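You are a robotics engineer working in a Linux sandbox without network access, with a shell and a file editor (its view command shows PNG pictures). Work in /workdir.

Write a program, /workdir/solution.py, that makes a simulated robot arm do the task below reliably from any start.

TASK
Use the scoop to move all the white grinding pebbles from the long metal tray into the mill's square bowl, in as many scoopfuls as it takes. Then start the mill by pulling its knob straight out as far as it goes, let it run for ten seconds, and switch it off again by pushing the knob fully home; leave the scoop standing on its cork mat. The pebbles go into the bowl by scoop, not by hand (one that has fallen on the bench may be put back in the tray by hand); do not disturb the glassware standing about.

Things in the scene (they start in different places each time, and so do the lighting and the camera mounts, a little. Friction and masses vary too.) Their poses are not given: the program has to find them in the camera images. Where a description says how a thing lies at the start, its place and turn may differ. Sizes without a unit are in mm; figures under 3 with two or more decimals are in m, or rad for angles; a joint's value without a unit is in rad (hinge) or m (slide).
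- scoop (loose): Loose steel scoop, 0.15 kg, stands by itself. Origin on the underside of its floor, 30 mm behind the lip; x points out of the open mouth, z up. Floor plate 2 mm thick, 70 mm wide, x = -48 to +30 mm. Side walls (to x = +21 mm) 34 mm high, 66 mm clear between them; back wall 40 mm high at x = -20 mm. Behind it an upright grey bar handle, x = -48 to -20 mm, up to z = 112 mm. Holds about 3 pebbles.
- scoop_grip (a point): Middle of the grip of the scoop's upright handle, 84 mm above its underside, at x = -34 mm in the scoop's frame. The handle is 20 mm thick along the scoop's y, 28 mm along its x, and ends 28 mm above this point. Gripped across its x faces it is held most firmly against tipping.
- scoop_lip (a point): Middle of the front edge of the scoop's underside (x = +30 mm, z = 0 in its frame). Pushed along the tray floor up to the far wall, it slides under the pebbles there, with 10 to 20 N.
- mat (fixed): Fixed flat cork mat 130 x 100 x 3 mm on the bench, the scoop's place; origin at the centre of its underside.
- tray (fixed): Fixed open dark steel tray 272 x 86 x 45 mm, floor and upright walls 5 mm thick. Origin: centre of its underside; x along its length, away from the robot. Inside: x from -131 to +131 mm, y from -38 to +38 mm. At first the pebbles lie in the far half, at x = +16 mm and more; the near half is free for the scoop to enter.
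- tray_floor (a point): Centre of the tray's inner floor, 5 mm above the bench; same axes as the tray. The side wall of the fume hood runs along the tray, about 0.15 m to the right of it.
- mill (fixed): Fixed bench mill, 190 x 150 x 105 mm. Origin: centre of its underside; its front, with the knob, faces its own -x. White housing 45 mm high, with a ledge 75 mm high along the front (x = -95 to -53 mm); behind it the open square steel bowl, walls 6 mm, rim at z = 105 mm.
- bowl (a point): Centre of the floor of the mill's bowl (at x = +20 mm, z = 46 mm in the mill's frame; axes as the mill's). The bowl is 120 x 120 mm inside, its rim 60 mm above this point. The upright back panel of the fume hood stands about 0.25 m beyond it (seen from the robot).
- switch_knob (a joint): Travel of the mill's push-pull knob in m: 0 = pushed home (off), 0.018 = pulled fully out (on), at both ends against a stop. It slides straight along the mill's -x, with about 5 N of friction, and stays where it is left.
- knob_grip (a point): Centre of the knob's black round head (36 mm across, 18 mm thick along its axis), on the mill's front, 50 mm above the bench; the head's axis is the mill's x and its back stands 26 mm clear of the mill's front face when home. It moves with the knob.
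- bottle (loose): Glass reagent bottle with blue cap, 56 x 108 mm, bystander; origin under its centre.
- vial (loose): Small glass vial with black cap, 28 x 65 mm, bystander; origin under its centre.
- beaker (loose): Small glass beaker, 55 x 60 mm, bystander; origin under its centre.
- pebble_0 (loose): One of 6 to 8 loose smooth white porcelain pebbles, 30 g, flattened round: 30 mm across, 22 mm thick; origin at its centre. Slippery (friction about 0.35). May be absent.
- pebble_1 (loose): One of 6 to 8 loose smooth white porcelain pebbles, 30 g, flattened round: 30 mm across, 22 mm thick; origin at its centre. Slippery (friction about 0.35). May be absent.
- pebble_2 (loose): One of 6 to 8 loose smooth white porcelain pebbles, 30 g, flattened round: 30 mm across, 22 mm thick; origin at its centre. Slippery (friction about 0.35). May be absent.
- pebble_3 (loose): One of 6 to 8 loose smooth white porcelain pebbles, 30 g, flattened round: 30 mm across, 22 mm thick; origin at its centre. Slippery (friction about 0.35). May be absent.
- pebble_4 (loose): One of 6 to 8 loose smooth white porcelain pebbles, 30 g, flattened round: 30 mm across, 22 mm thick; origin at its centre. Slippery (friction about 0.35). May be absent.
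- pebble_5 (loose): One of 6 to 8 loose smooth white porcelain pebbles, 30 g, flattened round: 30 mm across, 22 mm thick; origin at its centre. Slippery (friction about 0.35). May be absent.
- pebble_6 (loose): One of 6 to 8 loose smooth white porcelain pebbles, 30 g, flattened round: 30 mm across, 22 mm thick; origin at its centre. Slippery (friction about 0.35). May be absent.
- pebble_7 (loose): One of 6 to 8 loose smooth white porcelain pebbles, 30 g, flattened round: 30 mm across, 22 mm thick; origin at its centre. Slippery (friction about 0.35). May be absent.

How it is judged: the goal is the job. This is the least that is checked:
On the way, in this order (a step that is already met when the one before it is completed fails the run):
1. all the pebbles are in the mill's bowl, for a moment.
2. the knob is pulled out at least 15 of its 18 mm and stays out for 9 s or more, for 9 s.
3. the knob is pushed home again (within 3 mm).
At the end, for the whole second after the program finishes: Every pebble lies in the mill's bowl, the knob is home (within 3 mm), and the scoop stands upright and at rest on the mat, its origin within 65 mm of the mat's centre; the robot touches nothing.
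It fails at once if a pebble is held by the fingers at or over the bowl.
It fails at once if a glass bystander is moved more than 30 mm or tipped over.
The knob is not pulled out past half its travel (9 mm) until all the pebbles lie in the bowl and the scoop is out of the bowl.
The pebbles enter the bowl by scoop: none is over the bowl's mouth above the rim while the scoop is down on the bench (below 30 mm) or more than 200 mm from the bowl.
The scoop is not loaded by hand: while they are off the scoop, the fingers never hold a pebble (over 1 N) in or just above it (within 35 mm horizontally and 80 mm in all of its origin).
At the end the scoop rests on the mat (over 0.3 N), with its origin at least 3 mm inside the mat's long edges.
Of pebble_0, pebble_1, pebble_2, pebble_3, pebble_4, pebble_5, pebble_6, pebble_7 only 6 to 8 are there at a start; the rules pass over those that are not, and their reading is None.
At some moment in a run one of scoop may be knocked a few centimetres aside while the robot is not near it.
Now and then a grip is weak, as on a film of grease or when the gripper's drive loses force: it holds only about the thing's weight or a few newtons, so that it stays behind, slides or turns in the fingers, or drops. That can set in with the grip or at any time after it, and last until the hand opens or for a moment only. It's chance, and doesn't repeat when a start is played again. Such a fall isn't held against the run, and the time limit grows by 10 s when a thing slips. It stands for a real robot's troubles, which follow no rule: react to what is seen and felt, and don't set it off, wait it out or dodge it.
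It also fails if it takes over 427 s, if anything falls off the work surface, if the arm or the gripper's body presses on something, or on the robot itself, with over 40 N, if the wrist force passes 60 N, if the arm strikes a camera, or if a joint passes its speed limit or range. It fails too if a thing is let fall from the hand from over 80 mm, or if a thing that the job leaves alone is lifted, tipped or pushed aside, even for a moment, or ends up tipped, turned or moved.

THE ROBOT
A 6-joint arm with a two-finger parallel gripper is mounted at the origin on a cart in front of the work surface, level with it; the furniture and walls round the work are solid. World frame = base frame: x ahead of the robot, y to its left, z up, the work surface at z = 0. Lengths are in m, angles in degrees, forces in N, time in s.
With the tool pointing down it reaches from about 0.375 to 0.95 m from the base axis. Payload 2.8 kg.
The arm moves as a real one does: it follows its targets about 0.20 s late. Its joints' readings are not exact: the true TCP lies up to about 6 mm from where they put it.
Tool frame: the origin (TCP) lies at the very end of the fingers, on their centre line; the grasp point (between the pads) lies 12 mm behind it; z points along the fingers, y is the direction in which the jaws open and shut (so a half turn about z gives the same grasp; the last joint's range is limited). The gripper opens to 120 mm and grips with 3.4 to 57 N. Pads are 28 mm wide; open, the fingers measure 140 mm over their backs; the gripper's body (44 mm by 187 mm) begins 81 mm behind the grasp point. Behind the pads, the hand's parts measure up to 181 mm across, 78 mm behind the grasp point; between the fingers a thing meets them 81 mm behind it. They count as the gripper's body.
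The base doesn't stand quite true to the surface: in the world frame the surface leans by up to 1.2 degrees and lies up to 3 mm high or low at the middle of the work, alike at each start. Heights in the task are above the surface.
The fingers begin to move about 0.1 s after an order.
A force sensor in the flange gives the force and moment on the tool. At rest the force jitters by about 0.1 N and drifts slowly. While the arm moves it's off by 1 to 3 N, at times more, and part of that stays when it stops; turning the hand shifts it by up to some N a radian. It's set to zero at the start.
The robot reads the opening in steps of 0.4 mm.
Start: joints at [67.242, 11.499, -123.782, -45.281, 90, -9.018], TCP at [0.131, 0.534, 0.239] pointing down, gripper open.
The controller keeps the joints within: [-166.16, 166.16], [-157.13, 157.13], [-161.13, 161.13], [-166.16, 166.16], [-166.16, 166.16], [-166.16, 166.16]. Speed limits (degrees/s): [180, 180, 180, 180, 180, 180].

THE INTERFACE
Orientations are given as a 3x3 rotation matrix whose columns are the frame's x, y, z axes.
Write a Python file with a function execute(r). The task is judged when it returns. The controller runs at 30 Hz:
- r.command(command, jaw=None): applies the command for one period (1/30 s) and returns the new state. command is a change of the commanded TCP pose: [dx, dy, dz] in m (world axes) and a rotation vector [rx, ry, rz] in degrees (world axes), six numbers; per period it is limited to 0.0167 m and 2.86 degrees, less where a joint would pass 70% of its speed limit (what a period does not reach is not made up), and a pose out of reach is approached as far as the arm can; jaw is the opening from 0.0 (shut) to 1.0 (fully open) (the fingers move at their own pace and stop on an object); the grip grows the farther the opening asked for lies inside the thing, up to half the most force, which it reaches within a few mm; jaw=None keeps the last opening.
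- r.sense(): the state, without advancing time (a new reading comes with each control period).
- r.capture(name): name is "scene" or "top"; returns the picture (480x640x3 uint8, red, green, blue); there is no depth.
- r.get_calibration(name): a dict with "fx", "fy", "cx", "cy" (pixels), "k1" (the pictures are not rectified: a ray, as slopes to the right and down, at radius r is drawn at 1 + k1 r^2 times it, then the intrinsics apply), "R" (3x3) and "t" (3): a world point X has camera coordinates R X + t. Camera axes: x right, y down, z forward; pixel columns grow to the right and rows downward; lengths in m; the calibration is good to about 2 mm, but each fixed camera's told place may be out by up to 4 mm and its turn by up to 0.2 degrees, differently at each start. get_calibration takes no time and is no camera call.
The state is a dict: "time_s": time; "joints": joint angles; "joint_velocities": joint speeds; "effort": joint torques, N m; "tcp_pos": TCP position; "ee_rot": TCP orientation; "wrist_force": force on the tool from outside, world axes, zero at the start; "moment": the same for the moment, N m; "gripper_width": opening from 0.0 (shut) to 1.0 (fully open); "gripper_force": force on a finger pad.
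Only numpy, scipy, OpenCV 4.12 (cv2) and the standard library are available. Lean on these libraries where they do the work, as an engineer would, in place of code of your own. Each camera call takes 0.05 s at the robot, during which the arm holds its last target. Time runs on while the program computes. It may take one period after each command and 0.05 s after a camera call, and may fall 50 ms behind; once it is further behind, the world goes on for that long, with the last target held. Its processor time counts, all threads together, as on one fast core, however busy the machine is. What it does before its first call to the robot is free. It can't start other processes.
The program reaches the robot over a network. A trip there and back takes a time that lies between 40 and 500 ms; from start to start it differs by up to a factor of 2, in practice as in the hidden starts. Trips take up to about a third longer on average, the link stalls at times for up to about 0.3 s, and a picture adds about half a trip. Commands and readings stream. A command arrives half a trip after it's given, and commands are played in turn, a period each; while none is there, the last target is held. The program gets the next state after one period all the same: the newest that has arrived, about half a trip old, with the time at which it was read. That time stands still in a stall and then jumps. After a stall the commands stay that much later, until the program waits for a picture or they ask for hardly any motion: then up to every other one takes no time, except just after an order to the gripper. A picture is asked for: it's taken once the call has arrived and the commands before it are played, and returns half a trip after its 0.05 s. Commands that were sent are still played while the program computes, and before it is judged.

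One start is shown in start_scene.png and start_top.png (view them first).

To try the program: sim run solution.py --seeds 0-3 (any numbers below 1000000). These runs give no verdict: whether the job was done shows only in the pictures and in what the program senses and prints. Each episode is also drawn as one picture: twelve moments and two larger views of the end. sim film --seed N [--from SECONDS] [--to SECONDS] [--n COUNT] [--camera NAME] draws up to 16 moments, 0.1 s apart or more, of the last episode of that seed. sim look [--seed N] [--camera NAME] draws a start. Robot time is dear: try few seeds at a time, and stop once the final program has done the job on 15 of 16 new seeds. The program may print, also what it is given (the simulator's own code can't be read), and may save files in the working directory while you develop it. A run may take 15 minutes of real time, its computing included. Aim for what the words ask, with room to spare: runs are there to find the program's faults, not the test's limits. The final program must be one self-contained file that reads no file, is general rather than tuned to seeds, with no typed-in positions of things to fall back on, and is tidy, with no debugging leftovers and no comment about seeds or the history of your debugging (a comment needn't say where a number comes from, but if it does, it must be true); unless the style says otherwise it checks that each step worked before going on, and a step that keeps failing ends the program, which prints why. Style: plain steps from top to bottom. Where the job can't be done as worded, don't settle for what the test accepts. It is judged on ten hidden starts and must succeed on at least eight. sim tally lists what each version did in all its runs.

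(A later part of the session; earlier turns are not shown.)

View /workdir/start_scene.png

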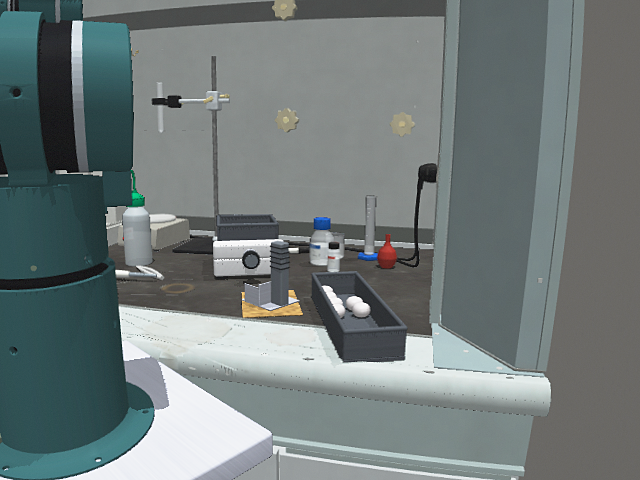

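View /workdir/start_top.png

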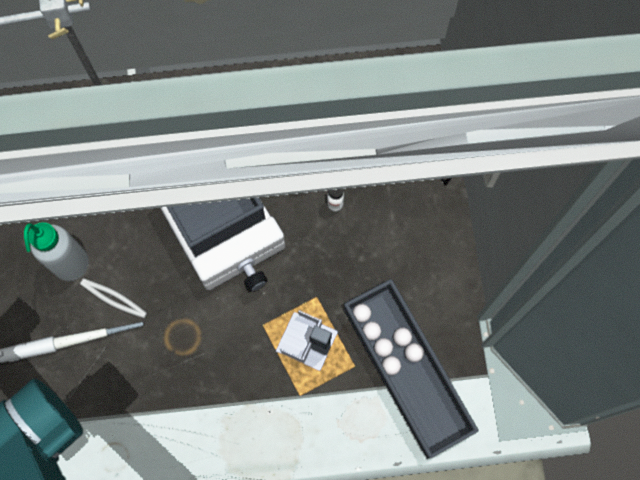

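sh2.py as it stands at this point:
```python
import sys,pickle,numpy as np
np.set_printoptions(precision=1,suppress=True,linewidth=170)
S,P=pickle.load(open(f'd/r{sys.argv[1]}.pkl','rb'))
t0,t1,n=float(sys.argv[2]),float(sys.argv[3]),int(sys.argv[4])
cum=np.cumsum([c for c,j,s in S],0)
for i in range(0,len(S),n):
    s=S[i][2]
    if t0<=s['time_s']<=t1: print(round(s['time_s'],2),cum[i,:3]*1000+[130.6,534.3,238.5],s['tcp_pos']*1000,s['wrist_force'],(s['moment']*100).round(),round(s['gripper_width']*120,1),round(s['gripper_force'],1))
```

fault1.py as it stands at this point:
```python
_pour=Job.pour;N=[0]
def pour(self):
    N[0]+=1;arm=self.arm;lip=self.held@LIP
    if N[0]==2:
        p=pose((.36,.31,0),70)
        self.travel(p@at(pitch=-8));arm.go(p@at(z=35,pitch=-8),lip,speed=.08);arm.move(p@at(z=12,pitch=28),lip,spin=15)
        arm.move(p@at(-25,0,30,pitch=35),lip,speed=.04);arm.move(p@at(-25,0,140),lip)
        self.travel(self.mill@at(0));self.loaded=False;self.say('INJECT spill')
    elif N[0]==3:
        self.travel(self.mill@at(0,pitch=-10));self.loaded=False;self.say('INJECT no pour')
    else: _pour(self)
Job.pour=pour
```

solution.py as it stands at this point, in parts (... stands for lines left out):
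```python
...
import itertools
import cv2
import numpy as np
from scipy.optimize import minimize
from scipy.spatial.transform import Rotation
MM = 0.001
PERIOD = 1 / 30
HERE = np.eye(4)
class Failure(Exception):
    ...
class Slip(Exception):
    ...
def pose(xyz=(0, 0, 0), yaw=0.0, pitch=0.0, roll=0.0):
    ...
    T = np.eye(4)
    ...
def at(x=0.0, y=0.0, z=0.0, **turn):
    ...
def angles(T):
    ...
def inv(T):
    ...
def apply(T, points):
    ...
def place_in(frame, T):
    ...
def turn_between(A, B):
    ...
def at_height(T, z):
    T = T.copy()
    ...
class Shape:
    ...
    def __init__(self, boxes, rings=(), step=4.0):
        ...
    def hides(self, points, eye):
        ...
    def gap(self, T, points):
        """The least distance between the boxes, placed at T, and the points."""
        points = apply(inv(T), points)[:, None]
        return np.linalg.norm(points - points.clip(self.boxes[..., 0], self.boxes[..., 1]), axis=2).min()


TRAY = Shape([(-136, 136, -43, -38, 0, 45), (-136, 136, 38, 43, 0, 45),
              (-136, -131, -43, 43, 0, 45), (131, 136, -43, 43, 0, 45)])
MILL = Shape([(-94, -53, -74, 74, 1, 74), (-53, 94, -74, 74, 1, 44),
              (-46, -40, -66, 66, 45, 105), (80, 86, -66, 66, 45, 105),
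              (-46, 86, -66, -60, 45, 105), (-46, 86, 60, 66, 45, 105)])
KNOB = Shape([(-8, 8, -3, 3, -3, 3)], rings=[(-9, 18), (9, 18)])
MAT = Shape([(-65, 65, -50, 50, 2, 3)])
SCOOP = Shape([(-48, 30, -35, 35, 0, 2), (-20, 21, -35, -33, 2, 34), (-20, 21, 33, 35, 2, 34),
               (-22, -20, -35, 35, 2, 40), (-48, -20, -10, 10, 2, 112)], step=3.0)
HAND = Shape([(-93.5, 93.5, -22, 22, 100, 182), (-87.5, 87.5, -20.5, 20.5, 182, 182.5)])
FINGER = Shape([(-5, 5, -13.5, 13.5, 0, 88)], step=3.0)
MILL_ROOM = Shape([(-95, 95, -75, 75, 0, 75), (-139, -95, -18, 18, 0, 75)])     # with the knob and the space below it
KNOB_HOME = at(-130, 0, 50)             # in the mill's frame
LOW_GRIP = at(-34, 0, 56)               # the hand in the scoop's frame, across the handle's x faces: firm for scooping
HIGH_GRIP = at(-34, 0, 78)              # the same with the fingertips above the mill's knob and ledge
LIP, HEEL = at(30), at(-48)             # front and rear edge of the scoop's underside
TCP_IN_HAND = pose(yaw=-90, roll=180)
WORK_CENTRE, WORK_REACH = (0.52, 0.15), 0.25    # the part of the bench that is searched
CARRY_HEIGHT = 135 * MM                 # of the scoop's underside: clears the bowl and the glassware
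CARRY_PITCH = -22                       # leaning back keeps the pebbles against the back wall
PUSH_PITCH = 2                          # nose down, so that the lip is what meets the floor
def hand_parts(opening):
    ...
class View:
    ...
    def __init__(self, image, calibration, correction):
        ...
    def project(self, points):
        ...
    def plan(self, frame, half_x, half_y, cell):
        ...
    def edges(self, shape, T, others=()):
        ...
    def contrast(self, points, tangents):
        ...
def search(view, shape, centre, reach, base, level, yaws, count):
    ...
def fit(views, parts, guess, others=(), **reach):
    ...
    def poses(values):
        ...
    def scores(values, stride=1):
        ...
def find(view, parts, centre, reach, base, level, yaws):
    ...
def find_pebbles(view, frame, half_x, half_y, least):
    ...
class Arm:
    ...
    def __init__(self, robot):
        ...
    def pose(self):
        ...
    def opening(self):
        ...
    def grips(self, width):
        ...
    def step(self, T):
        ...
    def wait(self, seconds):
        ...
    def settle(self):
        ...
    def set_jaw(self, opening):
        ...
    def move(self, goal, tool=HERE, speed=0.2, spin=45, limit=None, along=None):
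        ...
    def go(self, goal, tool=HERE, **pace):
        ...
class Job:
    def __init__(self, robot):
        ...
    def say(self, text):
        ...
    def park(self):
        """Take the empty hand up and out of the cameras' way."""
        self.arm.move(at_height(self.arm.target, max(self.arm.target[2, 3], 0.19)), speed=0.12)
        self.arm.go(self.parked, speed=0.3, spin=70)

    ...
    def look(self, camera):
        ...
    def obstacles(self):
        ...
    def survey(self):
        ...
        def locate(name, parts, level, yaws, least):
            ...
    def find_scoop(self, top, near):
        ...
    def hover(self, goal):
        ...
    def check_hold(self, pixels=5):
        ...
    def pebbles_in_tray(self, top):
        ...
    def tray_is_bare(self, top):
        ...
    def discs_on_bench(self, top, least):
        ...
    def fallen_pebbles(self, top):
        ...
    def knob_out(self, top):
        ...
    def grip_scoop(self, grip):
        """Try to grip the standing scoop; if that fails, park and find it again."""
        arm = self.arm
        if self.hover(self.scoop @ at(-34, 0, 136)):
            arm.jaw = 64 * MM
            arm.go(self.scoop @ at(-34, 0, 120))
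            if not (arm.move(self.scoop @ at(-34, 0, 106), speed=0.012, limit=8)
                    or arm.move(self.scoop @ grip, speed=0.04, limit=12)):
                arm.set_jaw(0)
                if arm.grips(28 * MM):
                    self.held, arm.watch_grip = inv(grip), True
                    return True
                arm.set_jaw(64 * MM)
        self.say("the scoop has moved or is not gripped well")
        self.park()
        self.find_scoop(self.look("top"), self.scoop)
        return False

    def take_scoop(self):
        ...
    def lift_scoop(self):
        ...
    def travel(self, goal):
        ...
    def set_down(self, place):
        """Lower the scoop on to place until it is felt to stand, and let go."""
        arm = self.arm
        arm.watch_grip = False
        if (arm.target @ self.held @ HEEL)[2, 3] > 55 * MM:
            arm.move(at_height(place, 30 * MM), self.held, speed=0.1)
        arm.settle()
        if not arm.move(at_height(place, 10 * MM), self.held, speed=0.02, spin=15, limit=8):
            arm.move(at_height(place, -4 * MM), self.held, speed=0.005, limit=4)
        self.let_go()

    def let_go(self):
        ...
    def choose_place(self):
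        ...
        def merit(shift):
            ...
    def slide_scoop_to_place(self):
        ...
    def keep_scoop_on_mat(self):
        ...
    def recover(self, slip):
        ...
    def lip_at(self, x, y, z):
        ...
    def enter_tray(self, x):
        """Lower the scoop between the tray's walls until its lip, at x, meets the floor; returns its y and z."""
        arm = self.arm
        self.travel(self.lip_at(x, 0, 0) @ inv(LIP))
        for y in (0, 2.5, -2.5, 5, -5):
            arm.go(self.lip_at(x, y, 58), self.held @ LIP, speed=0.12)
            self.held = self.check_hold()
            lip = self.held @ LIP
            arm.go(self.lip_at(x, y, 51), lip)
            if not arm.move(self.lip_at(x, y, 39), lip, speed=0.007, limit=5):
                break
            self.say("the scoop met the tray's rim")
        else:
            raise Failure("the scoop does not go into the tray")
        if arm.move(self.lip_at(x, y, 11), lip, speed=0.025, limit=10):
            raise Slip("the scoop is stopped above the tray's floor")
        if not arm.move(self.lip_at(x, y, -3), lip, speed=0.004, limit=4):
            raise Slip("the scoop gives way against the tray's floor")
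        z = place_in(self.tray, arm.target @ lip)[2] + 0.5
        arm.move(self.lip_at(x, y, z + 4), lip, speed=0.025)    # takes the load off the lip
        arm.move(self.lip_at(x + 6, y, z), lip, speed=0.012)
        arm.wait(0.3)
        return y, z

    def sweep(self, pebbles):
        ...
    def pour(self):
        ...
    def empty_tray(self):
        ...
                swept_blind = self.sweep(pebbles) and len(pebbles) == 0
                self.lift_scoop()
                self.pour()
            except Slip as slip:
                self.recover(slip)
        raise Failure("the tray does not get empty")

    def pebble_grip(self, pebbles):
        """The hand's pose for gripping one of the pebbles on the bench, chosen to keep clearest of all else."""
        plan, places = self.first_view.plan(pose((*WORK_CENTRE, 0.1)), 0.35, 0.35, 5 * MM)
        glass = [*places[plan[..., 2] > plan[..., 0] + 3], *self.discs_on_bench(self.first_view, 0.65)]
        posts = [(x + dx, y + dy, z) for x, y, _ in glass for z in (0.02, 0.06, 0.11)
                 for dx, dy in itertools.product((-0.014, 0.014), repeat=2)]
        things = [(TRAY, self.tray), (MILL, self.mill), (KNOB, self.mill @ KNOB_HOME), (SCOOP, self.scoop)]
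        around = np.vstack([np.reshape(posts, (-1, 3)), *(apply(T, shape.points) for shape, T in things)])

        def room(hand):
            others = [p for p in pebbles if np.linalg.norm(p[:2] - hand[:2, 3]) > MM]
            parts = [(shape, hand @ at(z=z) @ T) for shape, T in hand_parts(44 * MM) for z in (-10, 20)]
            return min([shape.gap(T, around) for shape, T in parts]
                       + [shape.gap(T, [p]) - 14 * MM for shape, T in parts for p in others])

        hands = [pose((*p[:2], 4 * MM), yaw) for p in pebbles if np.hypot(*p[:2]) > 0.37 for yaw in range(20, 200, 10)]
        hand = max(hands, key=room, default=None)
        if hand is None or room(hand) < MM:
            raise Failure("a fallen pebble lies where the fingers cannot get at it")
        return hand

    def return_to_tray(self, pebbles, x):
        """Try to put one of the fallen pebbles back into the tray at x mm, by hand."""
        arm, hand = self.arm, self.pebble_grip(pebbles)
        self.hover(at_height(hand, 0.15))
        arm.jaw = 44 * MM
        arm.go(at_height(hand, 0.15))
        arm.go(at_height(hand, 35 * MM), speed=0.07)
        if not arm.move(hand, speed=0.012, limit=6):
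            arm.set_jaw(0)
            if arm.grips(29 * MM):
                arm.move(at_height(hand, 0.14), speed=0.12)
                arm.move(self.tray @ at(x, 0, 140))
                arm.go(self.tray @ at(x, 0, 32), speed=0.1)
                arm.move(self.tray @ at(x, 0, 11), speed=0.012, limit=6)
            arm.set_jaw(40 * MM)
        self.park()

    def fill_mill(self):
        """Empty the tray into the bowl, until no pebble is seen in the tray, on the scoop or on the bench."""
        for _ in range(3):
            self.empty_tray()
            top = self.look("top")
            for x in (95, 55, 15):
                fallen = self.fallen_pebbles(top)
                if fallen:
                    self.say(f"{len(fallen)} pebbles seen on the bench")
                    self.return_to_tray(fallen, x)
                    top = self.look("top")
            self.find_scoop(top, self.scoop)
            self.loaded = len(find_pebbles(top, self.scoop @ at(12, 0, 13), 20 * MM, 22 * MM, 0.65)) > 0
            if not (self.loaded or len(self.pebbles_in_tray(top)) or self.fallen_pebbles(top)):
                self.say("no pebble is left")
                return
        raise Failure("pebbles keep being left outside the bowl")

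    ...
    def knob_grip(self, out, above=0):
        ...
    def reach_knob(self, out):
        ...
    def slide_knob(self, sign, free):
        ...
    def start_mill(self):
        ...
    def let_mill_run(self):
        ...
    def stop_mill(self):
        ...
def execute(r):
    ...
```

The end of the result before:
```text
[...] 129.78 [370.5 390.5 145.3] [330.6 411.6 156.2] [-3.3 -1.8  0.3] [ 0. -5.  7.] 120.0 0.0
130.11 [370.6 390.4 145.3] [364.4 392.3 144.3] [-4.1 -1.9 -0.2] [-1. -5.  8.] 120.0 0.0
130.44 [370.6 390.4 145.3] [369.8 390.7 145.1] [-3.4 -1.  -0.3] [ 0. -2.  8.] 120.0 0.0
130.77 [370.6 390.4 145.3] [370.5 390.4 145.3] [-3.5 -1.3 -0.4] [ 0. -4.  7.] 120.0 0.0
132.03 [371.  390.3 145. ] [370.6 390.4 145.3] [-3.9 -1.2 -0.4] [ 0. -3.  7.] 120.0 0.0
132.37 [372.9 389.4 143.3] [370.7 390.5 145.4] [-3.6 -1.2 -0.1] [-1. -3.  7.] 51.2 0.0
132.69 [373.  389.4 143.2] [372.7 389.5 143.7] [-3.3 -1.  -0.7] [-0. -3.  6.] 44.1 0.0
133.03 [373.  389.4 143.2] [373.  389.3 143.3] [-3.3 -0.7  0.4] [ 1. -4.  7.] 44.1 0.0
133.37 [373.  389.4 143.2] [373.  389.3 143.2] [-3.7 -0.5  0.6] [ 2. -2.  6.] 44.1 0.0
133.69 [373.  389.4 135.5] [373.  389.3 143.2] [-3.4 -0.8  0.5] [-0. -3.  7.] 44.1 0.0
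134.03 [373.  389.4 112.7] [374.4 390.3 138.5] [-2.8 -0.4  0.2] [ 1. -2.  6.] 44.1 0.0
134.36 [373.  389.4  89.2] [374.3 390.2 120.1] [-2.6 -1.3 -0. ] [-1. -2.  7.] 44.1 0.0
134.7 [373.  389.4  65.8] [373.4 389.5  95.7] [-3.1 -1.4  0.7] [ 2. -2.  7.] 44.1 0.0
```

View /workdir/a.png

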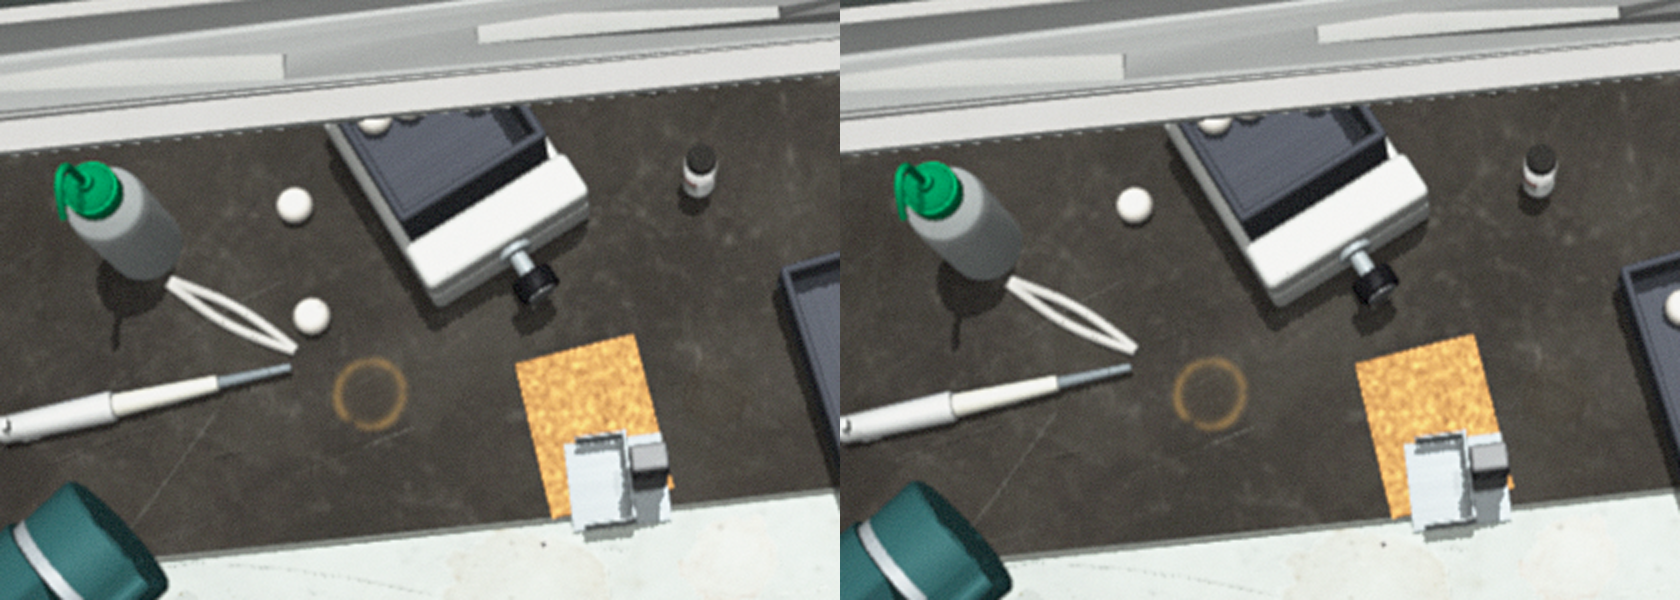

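```bash
cd /workdir; python3 sh2.py 46b302 116.5 122.5 6; python3 - <<'E'
s=open('solution.py').read()
def rep(a,b):
    global s
    assert s.count(a)==1,a
    s=s.replace(a,b)
def between(a,b,new):
    global s
    i=s.index(a);j=s.index(b,i);s=s[:i]+new+s[j:]
between("    def pebble_grip","        def room(hand)",'''    def things_on_bench(self):
        """Points on all that a low hand could meet. Bottles are known by their caps and stood in for by posts."""
        def caps(colour, height):
            plan, places = self.first_view.plan(pose((*WORK_CENTRE, height)), 0.45, 0.45, 8 * MM)
            return places[plan[..., colour] > np.delete(plan, colour, 2).max(2) + 2]

        posts = [(caps(2, 0.1), 0.11), (caps(1, 0.16), 0.2), (self.discs_on_bench(self.first_view, 0.65), 0.07)]
        points = [(x + dx, y + dy, z) for feet, height in posts for x, y, _ in feet for z in np.linspace(0, height, 5)
                  for dx, dy in itertools.product((-0.014, 0.014), repeat=2)]
        things = [(TRAY, self.tray), (MILL, self.mill), (KNOB, self.mill @ KNOB_HOME), (SCOOP, self.scoop)]
        return np.vstack([np.reshape(points, (-1, 3)), *(apply(T, shape.points) for shape, T in things)])

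    def pebble_grip(self, pebbles):
        """The hand's pose for gripping one of the pebbles on the bench, chosen to keep clearest of all else."""
        around = self.things_on_bench()

''')
rep('''        self.hover(at_height(hand, 0.15))
        arm.jaw = 44 * MM
        arm.go(at_height(hand, 0.15))
        arm.go(at_height(hand, 35 * MM), speed=0.07)''','''        above = at_height(hand, self.parked[2, 3])
        arm.jaw = 44 * MM
        arm.move(above, speed=0.25, spin=70)
        arm.go(at_height(hand, 30 * MM), speed=0.12)''')
rep('''                arm.move(at_height(hand, 0.14), speed=0.12)
                arm.move(self.tray @ at(x, 0, 140))''','''                arm.move(above)
                arm.move(at_height(self.tray @ at(x), above[2, 3]), speed=0.25)''')
rep("arm.go(self.tray @ at(x, 0, 32), speed=0.1)","arm.go(self.tray @ at(x, 0, 25), speed=0.12)")
rep("if arm.grips(29 * MM):","if arm.grips(27 * MM) or arm.grips(30 * MM):")
rep("max(self.arm.target[2, 3], 0.19)), speed=0.12)","self.parked[2, 3]), speed=0.15)")
rep("pose((*p[:2], 4 * MM), yaw)","pose((*p[:2], 5 * MM), yaw)")
open('solution.py','w').write(s)
E
cat solution.py dbg.py fault1.py > f1.py; sim run f1.py --seeds 9
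```

```text
116.57 [398.8 122.5  77.8] [398.9 122.6  78.5] [-1.4 -1.5 -1.9] [-1. -3.  3.] 28.0 28.5
116.76 [398.8 122.5  73.8] [398.8 122.6  78.5] [-1.1 -1.6 -2.1] [-0. -5.  4.] 28.0 28.5
116.97 [398.8 122.5  69.8] [398.9 122.6  77.2] [-0.7 -1.7 -1.6] [-1. -5.  3.] 28.0 28.5
117.17 [398.8 122.5  65.8] [398.3 122.5  73.5] [-1.6 -0.7 -1.8] [-2. -4.  1.] 28.0 28.5
117.37 [398.8 122.5  61.8] [397.8 122.5  69.4] [-1.4 -1.2 -2. ] [-1. -3.  3.] 28.0 28.5
117.57 [398.8 122.5  58.4] [397.3 122.4  65.3] [-0.7 -1.3 -2.5] [-1. -5.  2.] 28.0 28.5
117.77 [398.8 122.5  58.4] [396.7 122.4  61.1] [-1.7 -0.8 -1.6] [-1.  1.  2.] 28.0 28.5
117.97 [398.8 122.5  58.4] [398.1 122.5  58.6] [-1.2 -1.1 -2.1] [-1. -4.  2.] 28.0 28.5
118.17 [398.8 122.5  58.4] [398.6 122.6  58.5] [-1.6 -0.9 -1.3] [-1. -3.  2.] 28.0 28.5
118.34 [398.8 122.5  58.4] [398.8 122.6  58.5] [-1.6 -0.8 -1.6] [-1. -3.  3.] 28.0 28.5
118.57 [398.8 122.5  57.9] [398.8 122.6  58.5] [-1.3 -1.2 -1.2] [-1. -3.  2.] 28.0 28.5
118.77 [398.8 122.5  56.9] [398.8 122.6  58.5] [-1.5 -1.5 -1.6] [-1. -4.  3.] 28.0 28.5
118.96 [398.8 122.5  55.9] [398.9 122.4  58. ] [-0.9 -1.2 -1.4] [-2. -4.  4.] 28.0 28.5
119.17 [398.8 122.5  54.9] [398.8 122.4  56.9] [-0.6 -1.3 -1.4] [-1. -3.  3.] 28.0 28.5
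119.37 [398.8 122.5  53.9] [398.8 122.4  55.9] [-1.2 -1.3 -1.4] [-0. -3.  3.] 28.0 28.5
119.57 [398.8 122.5  52.9] [398.8 122.4  54.9] [-1.1 -1.3 -1.5] [-0. -3.  4.] 28.0 28.5
119.78 [398.8 122.5  51.9] [398.8 122.4  53.9] [-1.6 -1.1 -1.6] [-1. -4.  3.] 28.0 28.5
119.97 [398.8 122.5  50.9] [399.1 122.5  53.2] [-1.2 -1.4 -0.1] [4. 2. 3.] 28.0 28.5
120.17 [398.8 122.5  50.1] [399.7 122.7  52.7] [-2.5 -1.2  5. ] [13. 25.  1.] 28.0 28.5
120.37 [399.6 122.6  52.8] [399.7 122.7  51.8] [-0.9 -0.6  5.3] [18.  4.  0.] 28.0 28.5
120.58 [399.6 122.6  52.8] [399.7 122.7  51.2] [-1.3 -0.8  4.1] [18. 11.  1.] 28.0 28.5
120.77 [399.6 122.6  52.8] [399.2 122.5  50.8] [-1.7 -0.3 -1. ] [ 2. -2.  2.] 43.4 0.0
120.97 [399.6 122.6  52.8] [399.9 122.6  52.2] [-1.5 -0.5 -0.5] [ 2. -2.  2.] 63.5 0.0
121.17 [399.6 122.6  52.8] [400.1 122.6  52.8] [-1.1 -0.4 -0.2] [ 1. -1.  1.] 63.9 0.0
121.37 [399.6 122.6  52.8] [400.2 122.2  52.9] [-1.6 -0.5 -0.2] [ 1. -0.  2.] 63.9 0.0
121.57 [399.6 122.6  52.8] [400.2 122.2  52.9] [-1.  -0.6 -0.4] [-1. -2.  1.] 63.9 0.0
121.77 [399.6 122.6  52.8] [400.2 122.2  52.9] [-1.2 -0.4 -0.1] [ 2. -2.  1.] 63.9 0.0
121.97 [399.6 122.6  54. ] [400.1 122.2  52.9] [-1.  -0.5 -0.3] [ 1. -1.  1.] 63.9 0.0
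122.17 [399.6 122.6  66. ] [400.1 122.2  52.9] [-1.4 -0.5 -0.3] [ 1. -2.  1.] 63.9 0.0
122.34 [399.6 122.6  88.9] [400.3 122.2  54.3] [-0.9 -0.3 -0.7] [ 2. -1.  2.] 63.9 0.0
seed 9: stopped at 136.13 s: the force at the wrist passed 60 N (136.13 s, 3.7 s of it while the program computed)
  peaks (forces smoothed over 0.04 s; joint_speed as a share of its limit): {'wrist_N': 60.01, 'joint_speed': 0.33}
  printed:
    log 35ae4b
      0.0 s  6 pebbles seen in the tray   [F 0]
     66.0 s  3 pebbles seen in the tray   [F 27]
    112.1 s  INJECT spill   [F 15]
    112.1 s  0 pebbles seen in the tray   [F 0]
    127.3 s  3 pebbles seen on the bench   [F 19]
seed 9 drawn, picture: /workdir/pics/film_60_9.png
1 run
```

```bash
cd /workdir; python3 sh2.py 35ae4b 131 137 5; python3 -c "
import pickle,cv2,numpy as np
from solution import *
S,P=pickle.load(open('d/r35ae4b.pkl','rb'))
v=View(P[-1][1],P[-1][2],HERE);im=cv2.resize(P[-1][1],None,fx=4,fy=4,interpolation=cv2.INTER_CUBIC)
s=S[-1][2];T=np.eye(4);T[:3,:3]=s['ee_rot'];T[:3,3]=s['tcp_pos']+[.0076,.0026,.0049];T=T@inv(TCP_IN_HAND)
for sh,t in hand_parts(.044)[1:]:
  p=apply(T@t,sh.points[sh.points[:,2]<.001])
  for q in v.project(p): cv2.circle(im,tuple(int(a*4+1.5) for a in q),1,(255,0,0),-1)
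cv2.imwrite('a.png',im[900:1500,400:1200,::-1])"
```

View /workdir/a.png

```text
131.15 [345.1 381.4 166.5] [347.5 383.5 214.6] [-3.5 -0.9  0.2] [ 0. -2.  6.] 44.1 0.0
131.3 [345.1 381.4 146.4] [347.  383.  197.7] [-2.2 -1.4  0.4] [ 2. -3.  5.] 44.1 0.0
131.48 [345.1 381.4 126.2] [347.1 383.1 175.8] [-2.2 -1.   0.2] [-0. -2.  6.] 44.1 0.0
131.64 [345.1 381.4 106. ] [347.2 383.2 156.6] [-3.2 -1.  -0.7] [-0. -2.  7.] 44.1 0.0
131.81 [345.1 381.4  85.8] [347.4 383.4 136.3] [-3.2 -1.2  0.4] [ 1. -2.  6.] 44.1 0.0
131.98 [345.1 381.4  65.6] [347.6 383.5 115. ] [-2.7 -1.5 -0.2] [-0. -1.  6.] 44.1 0.0
132.08 [345.1 381.4  45.7] [347.6 383.6 102.8] [-2.4 -1.2  0.3] [ 1. -2.  6.] 44.1 0.0
132.32 [345.1 381.4  30.7] [347.2 383.2  74.1] [-2.7 -1.   0.2] [ 3. -2.  6.] 44.1 0.0
132.46 [345.1 381.4  25.5] [346.4 382.5  59.8] [-3.1 -1.   0.1] [ 1. -6.  6.] 44.1 0.0
132.66 [345.1 381.4  25.3] [343.7 380.4  37.6] [-2.9 -0.9 -1.2] [ 1. -3.  6.] 44.1 0.0
132.82 [345.1 381.4  25.3] [344.3 380.8  27.9] [-3.  -1.3 -0.3] [ 2. -2.  6.] 44.1 0.0
132.96 [345.1 381.4  25.3] [344.8 381.3  26. ] [-2.8 -2.   0.7] [ 2. -2.  6.] 44.1 0.0
133.15 [345.1 381.4  25.3] [345.3 381.5  25.7] [-2.8 -1.5  0. ] [-0. -4.  7.] 44.1 0.0
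133.32 [345.1 381.4  25.3] [345.3 381.4  25.5] [-3.1 -0.7  0.4] [ 2. -2.  6.] 44.1 0.0
133.48 [345.1 381.4  25.2] [345.2 381.4  25.4] [-3.  -1.   0.4] [ 1. -2.  6.] 44.1 0.0
133.64 [345.1 381.4  23.3] [345.2 381.4  25.3] [-3.1 -1.2  0.4] [ 2. -3.  6.] 44.1 0.0
133.82 [345.1 381.4  21.3] [345.1 381.3  25.2] [-2.8 -1.   0.5] [ 1. -2.  5.] 44.1 0.0
133.98 [345.1 381.4  19.2] [345.1 381.4  23.9] [-2.6 -1.4 -0. ] [ 2. -2.  6.] 44.1 0.0
134.12 [345.1 381.4  17.2] [345.2 381.4  22.4] [-2.8 -1.9  0.6] [ 2. -2.  6.] 44.1 0.0
134.32 [345.1 381.4  15.2] [345.2 381.4  20.4] [-3.  -0.8  0.5] [ 1. -2.  5.] 44.1 0.0
134.47 [345.1 381.4  13.2] [345.2 381.4  18.6] [-2.7 -1.2  0.6] [ 3. -2.  5.] 44.1 0.0
134.65 [345.1 381.4  11.2] [345.2 381.4  16.5] [-3.1 -0.6 -0.2] [ 0. -3.  5.] 44.1 0.0
134.82 [345.1 381.4   9.2] [345.2 381.4  14.4] [-2.9 -0.7 -0.6] [-1. -4.  5.] 44.1 0.0
134.99 [345.1 381.4   7.1] [345.2 381.4  12.4] [-2.6 -1.5 -0.4] [ 1. -2.  6.] 44.1 0.0
135.14 [345.1 381.4   5.1] [345.2 381.4  10.6] [-3.  -1.3  0.3] [ 2. -2.  6.] 44.1 0.0
135.32 [345.1 381.4   3.1] [345.2 381.4   8.3] [-2.8 -2.   0. ] [ 2. -2.  7.] 44.1 0.0
135.49 [345.1 381.4   1.1] [345.2 381.4   6.3] [-2.5 -1.5  0.7] [ 1. -2.  6.] 44.1 0.0
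135.65 [345.1 381.4   0.3] [345.3 381.5   5.4] [-9.  -8.6 15.2] [-103.  136.   27.] 44.1 7.4
135.82 [345.3 381.5   3.7] [345.4 381.7   5.2] [-18.4 -18.1  36.5] [-260.  338.   56.] 43.7 18.4
135.96 [345.3 381.5   5.5] [345.5 381.7   5.1] [-24.2 -25.   49.7] [-355.  464.   76.] 43.7 24.9
```

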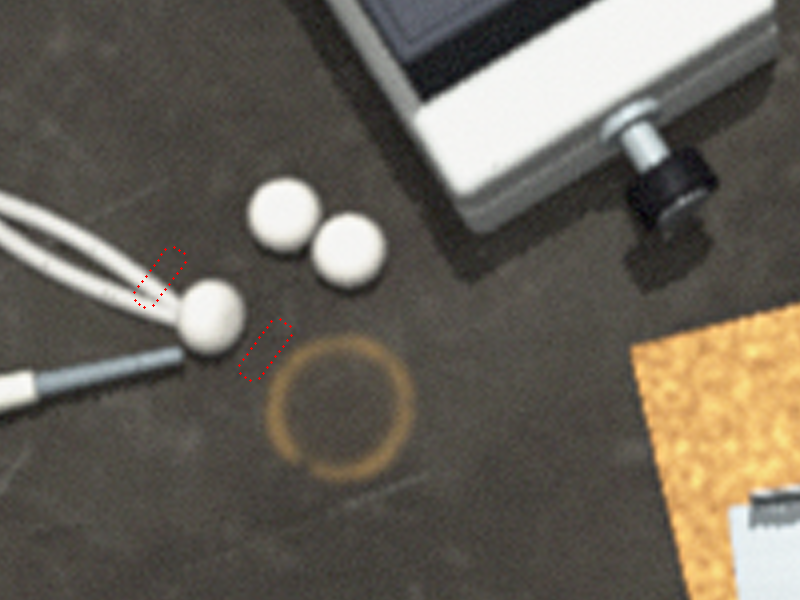

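```bash
cd /workdir; python3 - <<'E'
s=open('solution.py').read()
def rep(a,b):
    global s
    assert s.count(a)==1,a
    s=s.replace(a,b)
rep('''    def pebble_grip(self, pebbles):''','''    def pebble_grip(self, top, pebbles):''')
rep('''        around = self.things_on_bench()
''','''        plan, places = top.plan(pose((*WORK_CENTRE, 10 * MM)), 0.35, 0.35, 4 * MM)
        pale = places[plan.min(2) > 10.5]
        clutter = pale[np.linalg.norm(pale[:, None] - pebbles, axis=2).min(1) > 20 * MM]
        around = np.vstack([self.things_on_bench(), clutter])
''')
rep('''            parts = [(shape, hand @ at(z=z) @ T) for shape, T in hand_parts(44 * MM) for z in (-10, 20)]
            return min([shape.gap(T, around)''','''            near = around[np.linalg.norm(around[:, :2] - hand[:2, 3], axis=1) < 0.12]
            parts = [(shape, hand @ at(z=z) @ T) for shape, T in hand_parts(44 * MM) for z in (-10, 20)]
            return min([shape.gap(T, near)''')
rep("axis=2).min()\n","axis=2).min(initial=1)\n")
rep("def return_to_tray(self, pebbles, x)","def return_to_tray(self, hand, x)")
rep('''        """Try to put one of the fallen pebbles back into the tray at x mm, by hand."""
        arm, hand = self.arm, self.pebble_grip(pebbles)''','''        """Try to grip a fallen pebble at the given pose and put it back into the tray at x mm."""
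        arm = self.arm''')
rep("self.return_to_tray(fallen, x)","self.return_to_tray(self.pebble_grip(top, fallen), x)")
rep("arm.go(at_height(hand, 30 * MM), speed=0.12)","arm.go(at_height(hand, 27 * MM), speed=0.12)")
rep("arm.move(hand, speed=0.012, limit=6)","arm.move(hand, speed=0.004, limit=5)")
rep("at(x, 0, 25), speed=0.12)","at(x, 0, 20), speed=0.12)")
rep("at(x, 0, 11), speed=0.012, limit=6)","at(x, 0, 12), speed=0.004, limit=5)")
rep("lip, speed=0.007, limit=5)","lip, speed=0.005, limit=5)")
rep("self.held, speed=0.02, spin=15, limit=8)","self.held, speed=0.008, spin=15, limit=6)")
rep("at_height(place, 30 * MM)","at_height(place, 28 * MM)")
rep("at(-34, 0, 106), speed=0.012, limit=8)","at(-34, 0, 108), speed=0.006, limit=6)")
open('solution.py','w').write(s)
E
sed -i 's/(.36,.31,0),70/(.345,.27,0),60/' fault1.py; cat solution.py dbg.py fault1.py > f1.py; sim run f1.py --seeds 9
```

```text
seed 9: ran (130.4 s, 3.98 s of it while the program computed)
  peaks (forces smoothed over 0.04 s; joint_speed as a share of its limit): {'wrist_N': 17.4, 'joint_speed': 0.32}
  printed:
    log d34838
      0.0 s  6 pebbles seen in the tray   [F 0]
     19.3 s  the scoop has moved or is not gripped well   [F 4]
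     88.5 s  3 pebbles seen in the tray   [F 21]
    128.9 s  stopped: the arm does not reach a pose that it needs   [F 12]
seed 9 drawn, picture: /workdir/pics/film_61_9.png
1 run
```

```bash
cd /workdir; sed -i 's/(.345,.27,0),60/(.47,.13,0),30/; s/z=12,pitch=28/z=10,pitch=24/' fault1.py; cat solution.py dbg.py fault1.py > f1.py; sim run f1.py --seeds 9
```

```text
seed 9: ran (398.67 s, 9.6 s of it while the program computed)
  peaks (forces smoothed over 0.04 s; joint_speed as a share of its limit): {'wrist_N': 25.67, 'joint_speed': 0.36}
  printed:
    log 2b7820
      0.0 s  6 pebbles seen in the tray   [F 0]
     67.9 s  3 pebbles seen in the tray   [F 27]
    113.9 s  INJECT spill   [F 17]
    113.9 s  0 pebbles seen in the tray   [F 0]
    130.6 s  3 pebbles seen on the bench   [F 20]
    162.9 s  2 pebbles seen on the bench   [F 6]
    194.1 s  1 pebbles seen on the bench   [F 5]
    227.2 s  3 pebbles seen in the tray   [F 5]
    286.1 s  INJECT no pour   [F 12]
    286.1 s  0 pebbles seen in the tray   [F 0]
    335.8 s  0 pebbles seen in the tray   [F 27]
    353.0 s  no pebble is left   [F 20]
    375.7 s  the mill is on   [F 24]
    395.0 s  the mill is off   [F 20]
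    395.0 s  done   [F 0]
seed 9 drawn, picture: /workdir/pics/film_62_9.png
1 run
```

View /workdir/pics/film_62_9.png

```bash
cd /workdir; cat > t11.py <<'E'
import pickle
from solution import *
S,P=pickle.load(open('d/r2b7820.pkl','rb'))
p=[p for p in P if p[0]=='top' and 300<p[3]['time_s']<306][0];v=View(p[1],p[2],HERE)
T,s=find(v,[(SCOOP,HERE)],np.array([.39,.145]),.09,.003,.003,np.arange(0,360,5));print(s)
for t in (.6,.65,.7,.75,.8,.85): print(t,(apply(inv(T),find_pebbles(v,T@at(12,0,13),.02,.022,t))[:,:2]*1000).round().tolist())
cv2.imwrite('a.png',(v.plan(T@at(0,0,13),.06,.06,.0003)[0]**2).astype(np.uint8)[...,::-1])
E
python3 t11.py
```

View /workdir/a.png

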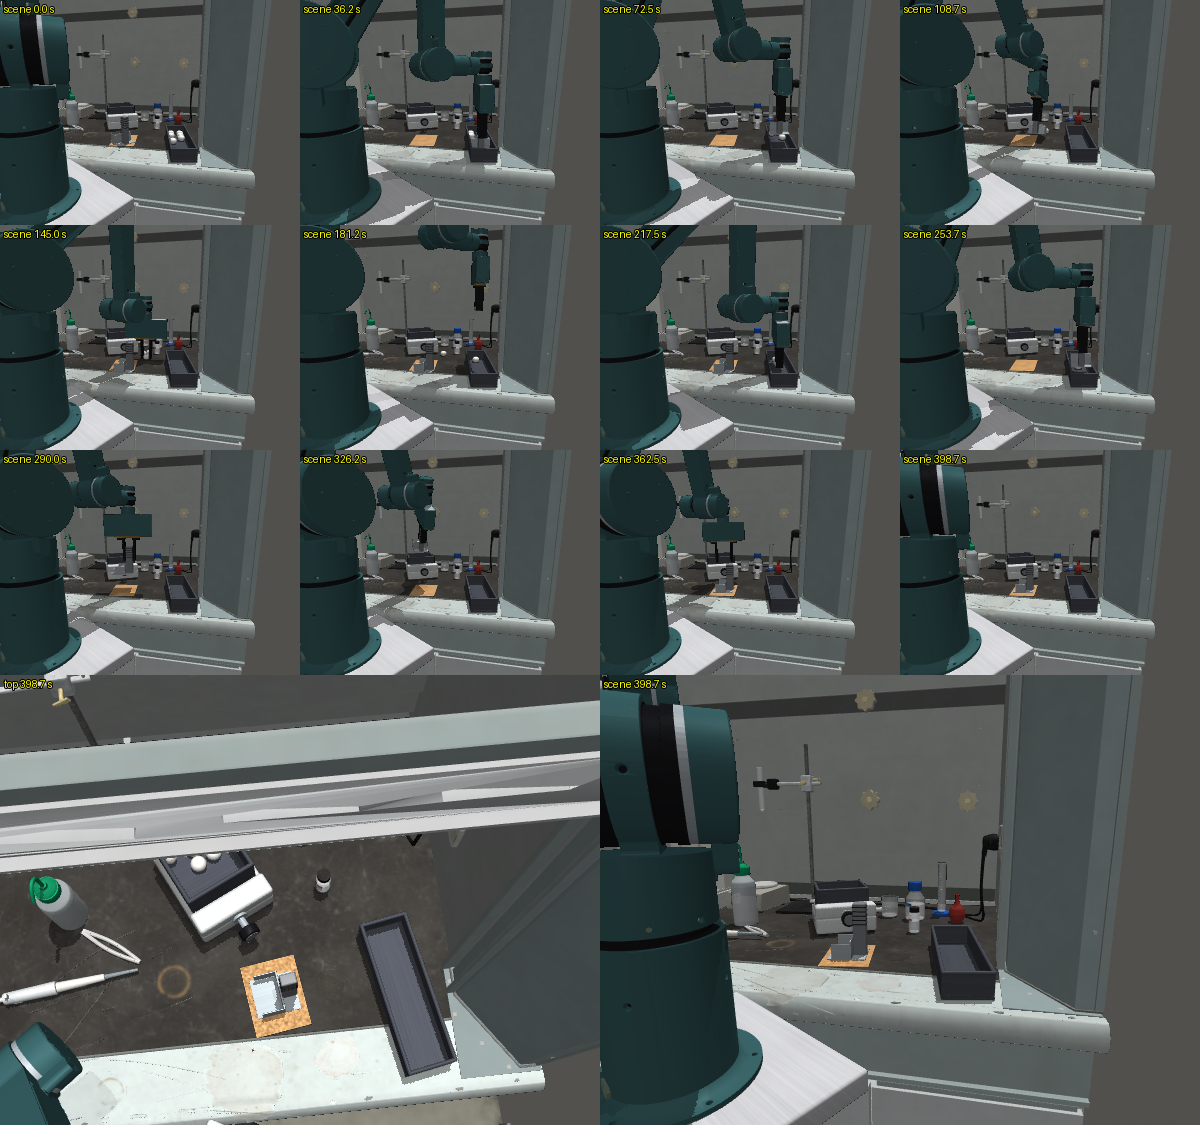

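```text
0.36963681190582226
0.6 [[1.0, 22.0], [22.0, -3.0]]
0.65 [[22.0, -3.0]]
0.7 []
0.75 []
0.8 []
0.85 []
```

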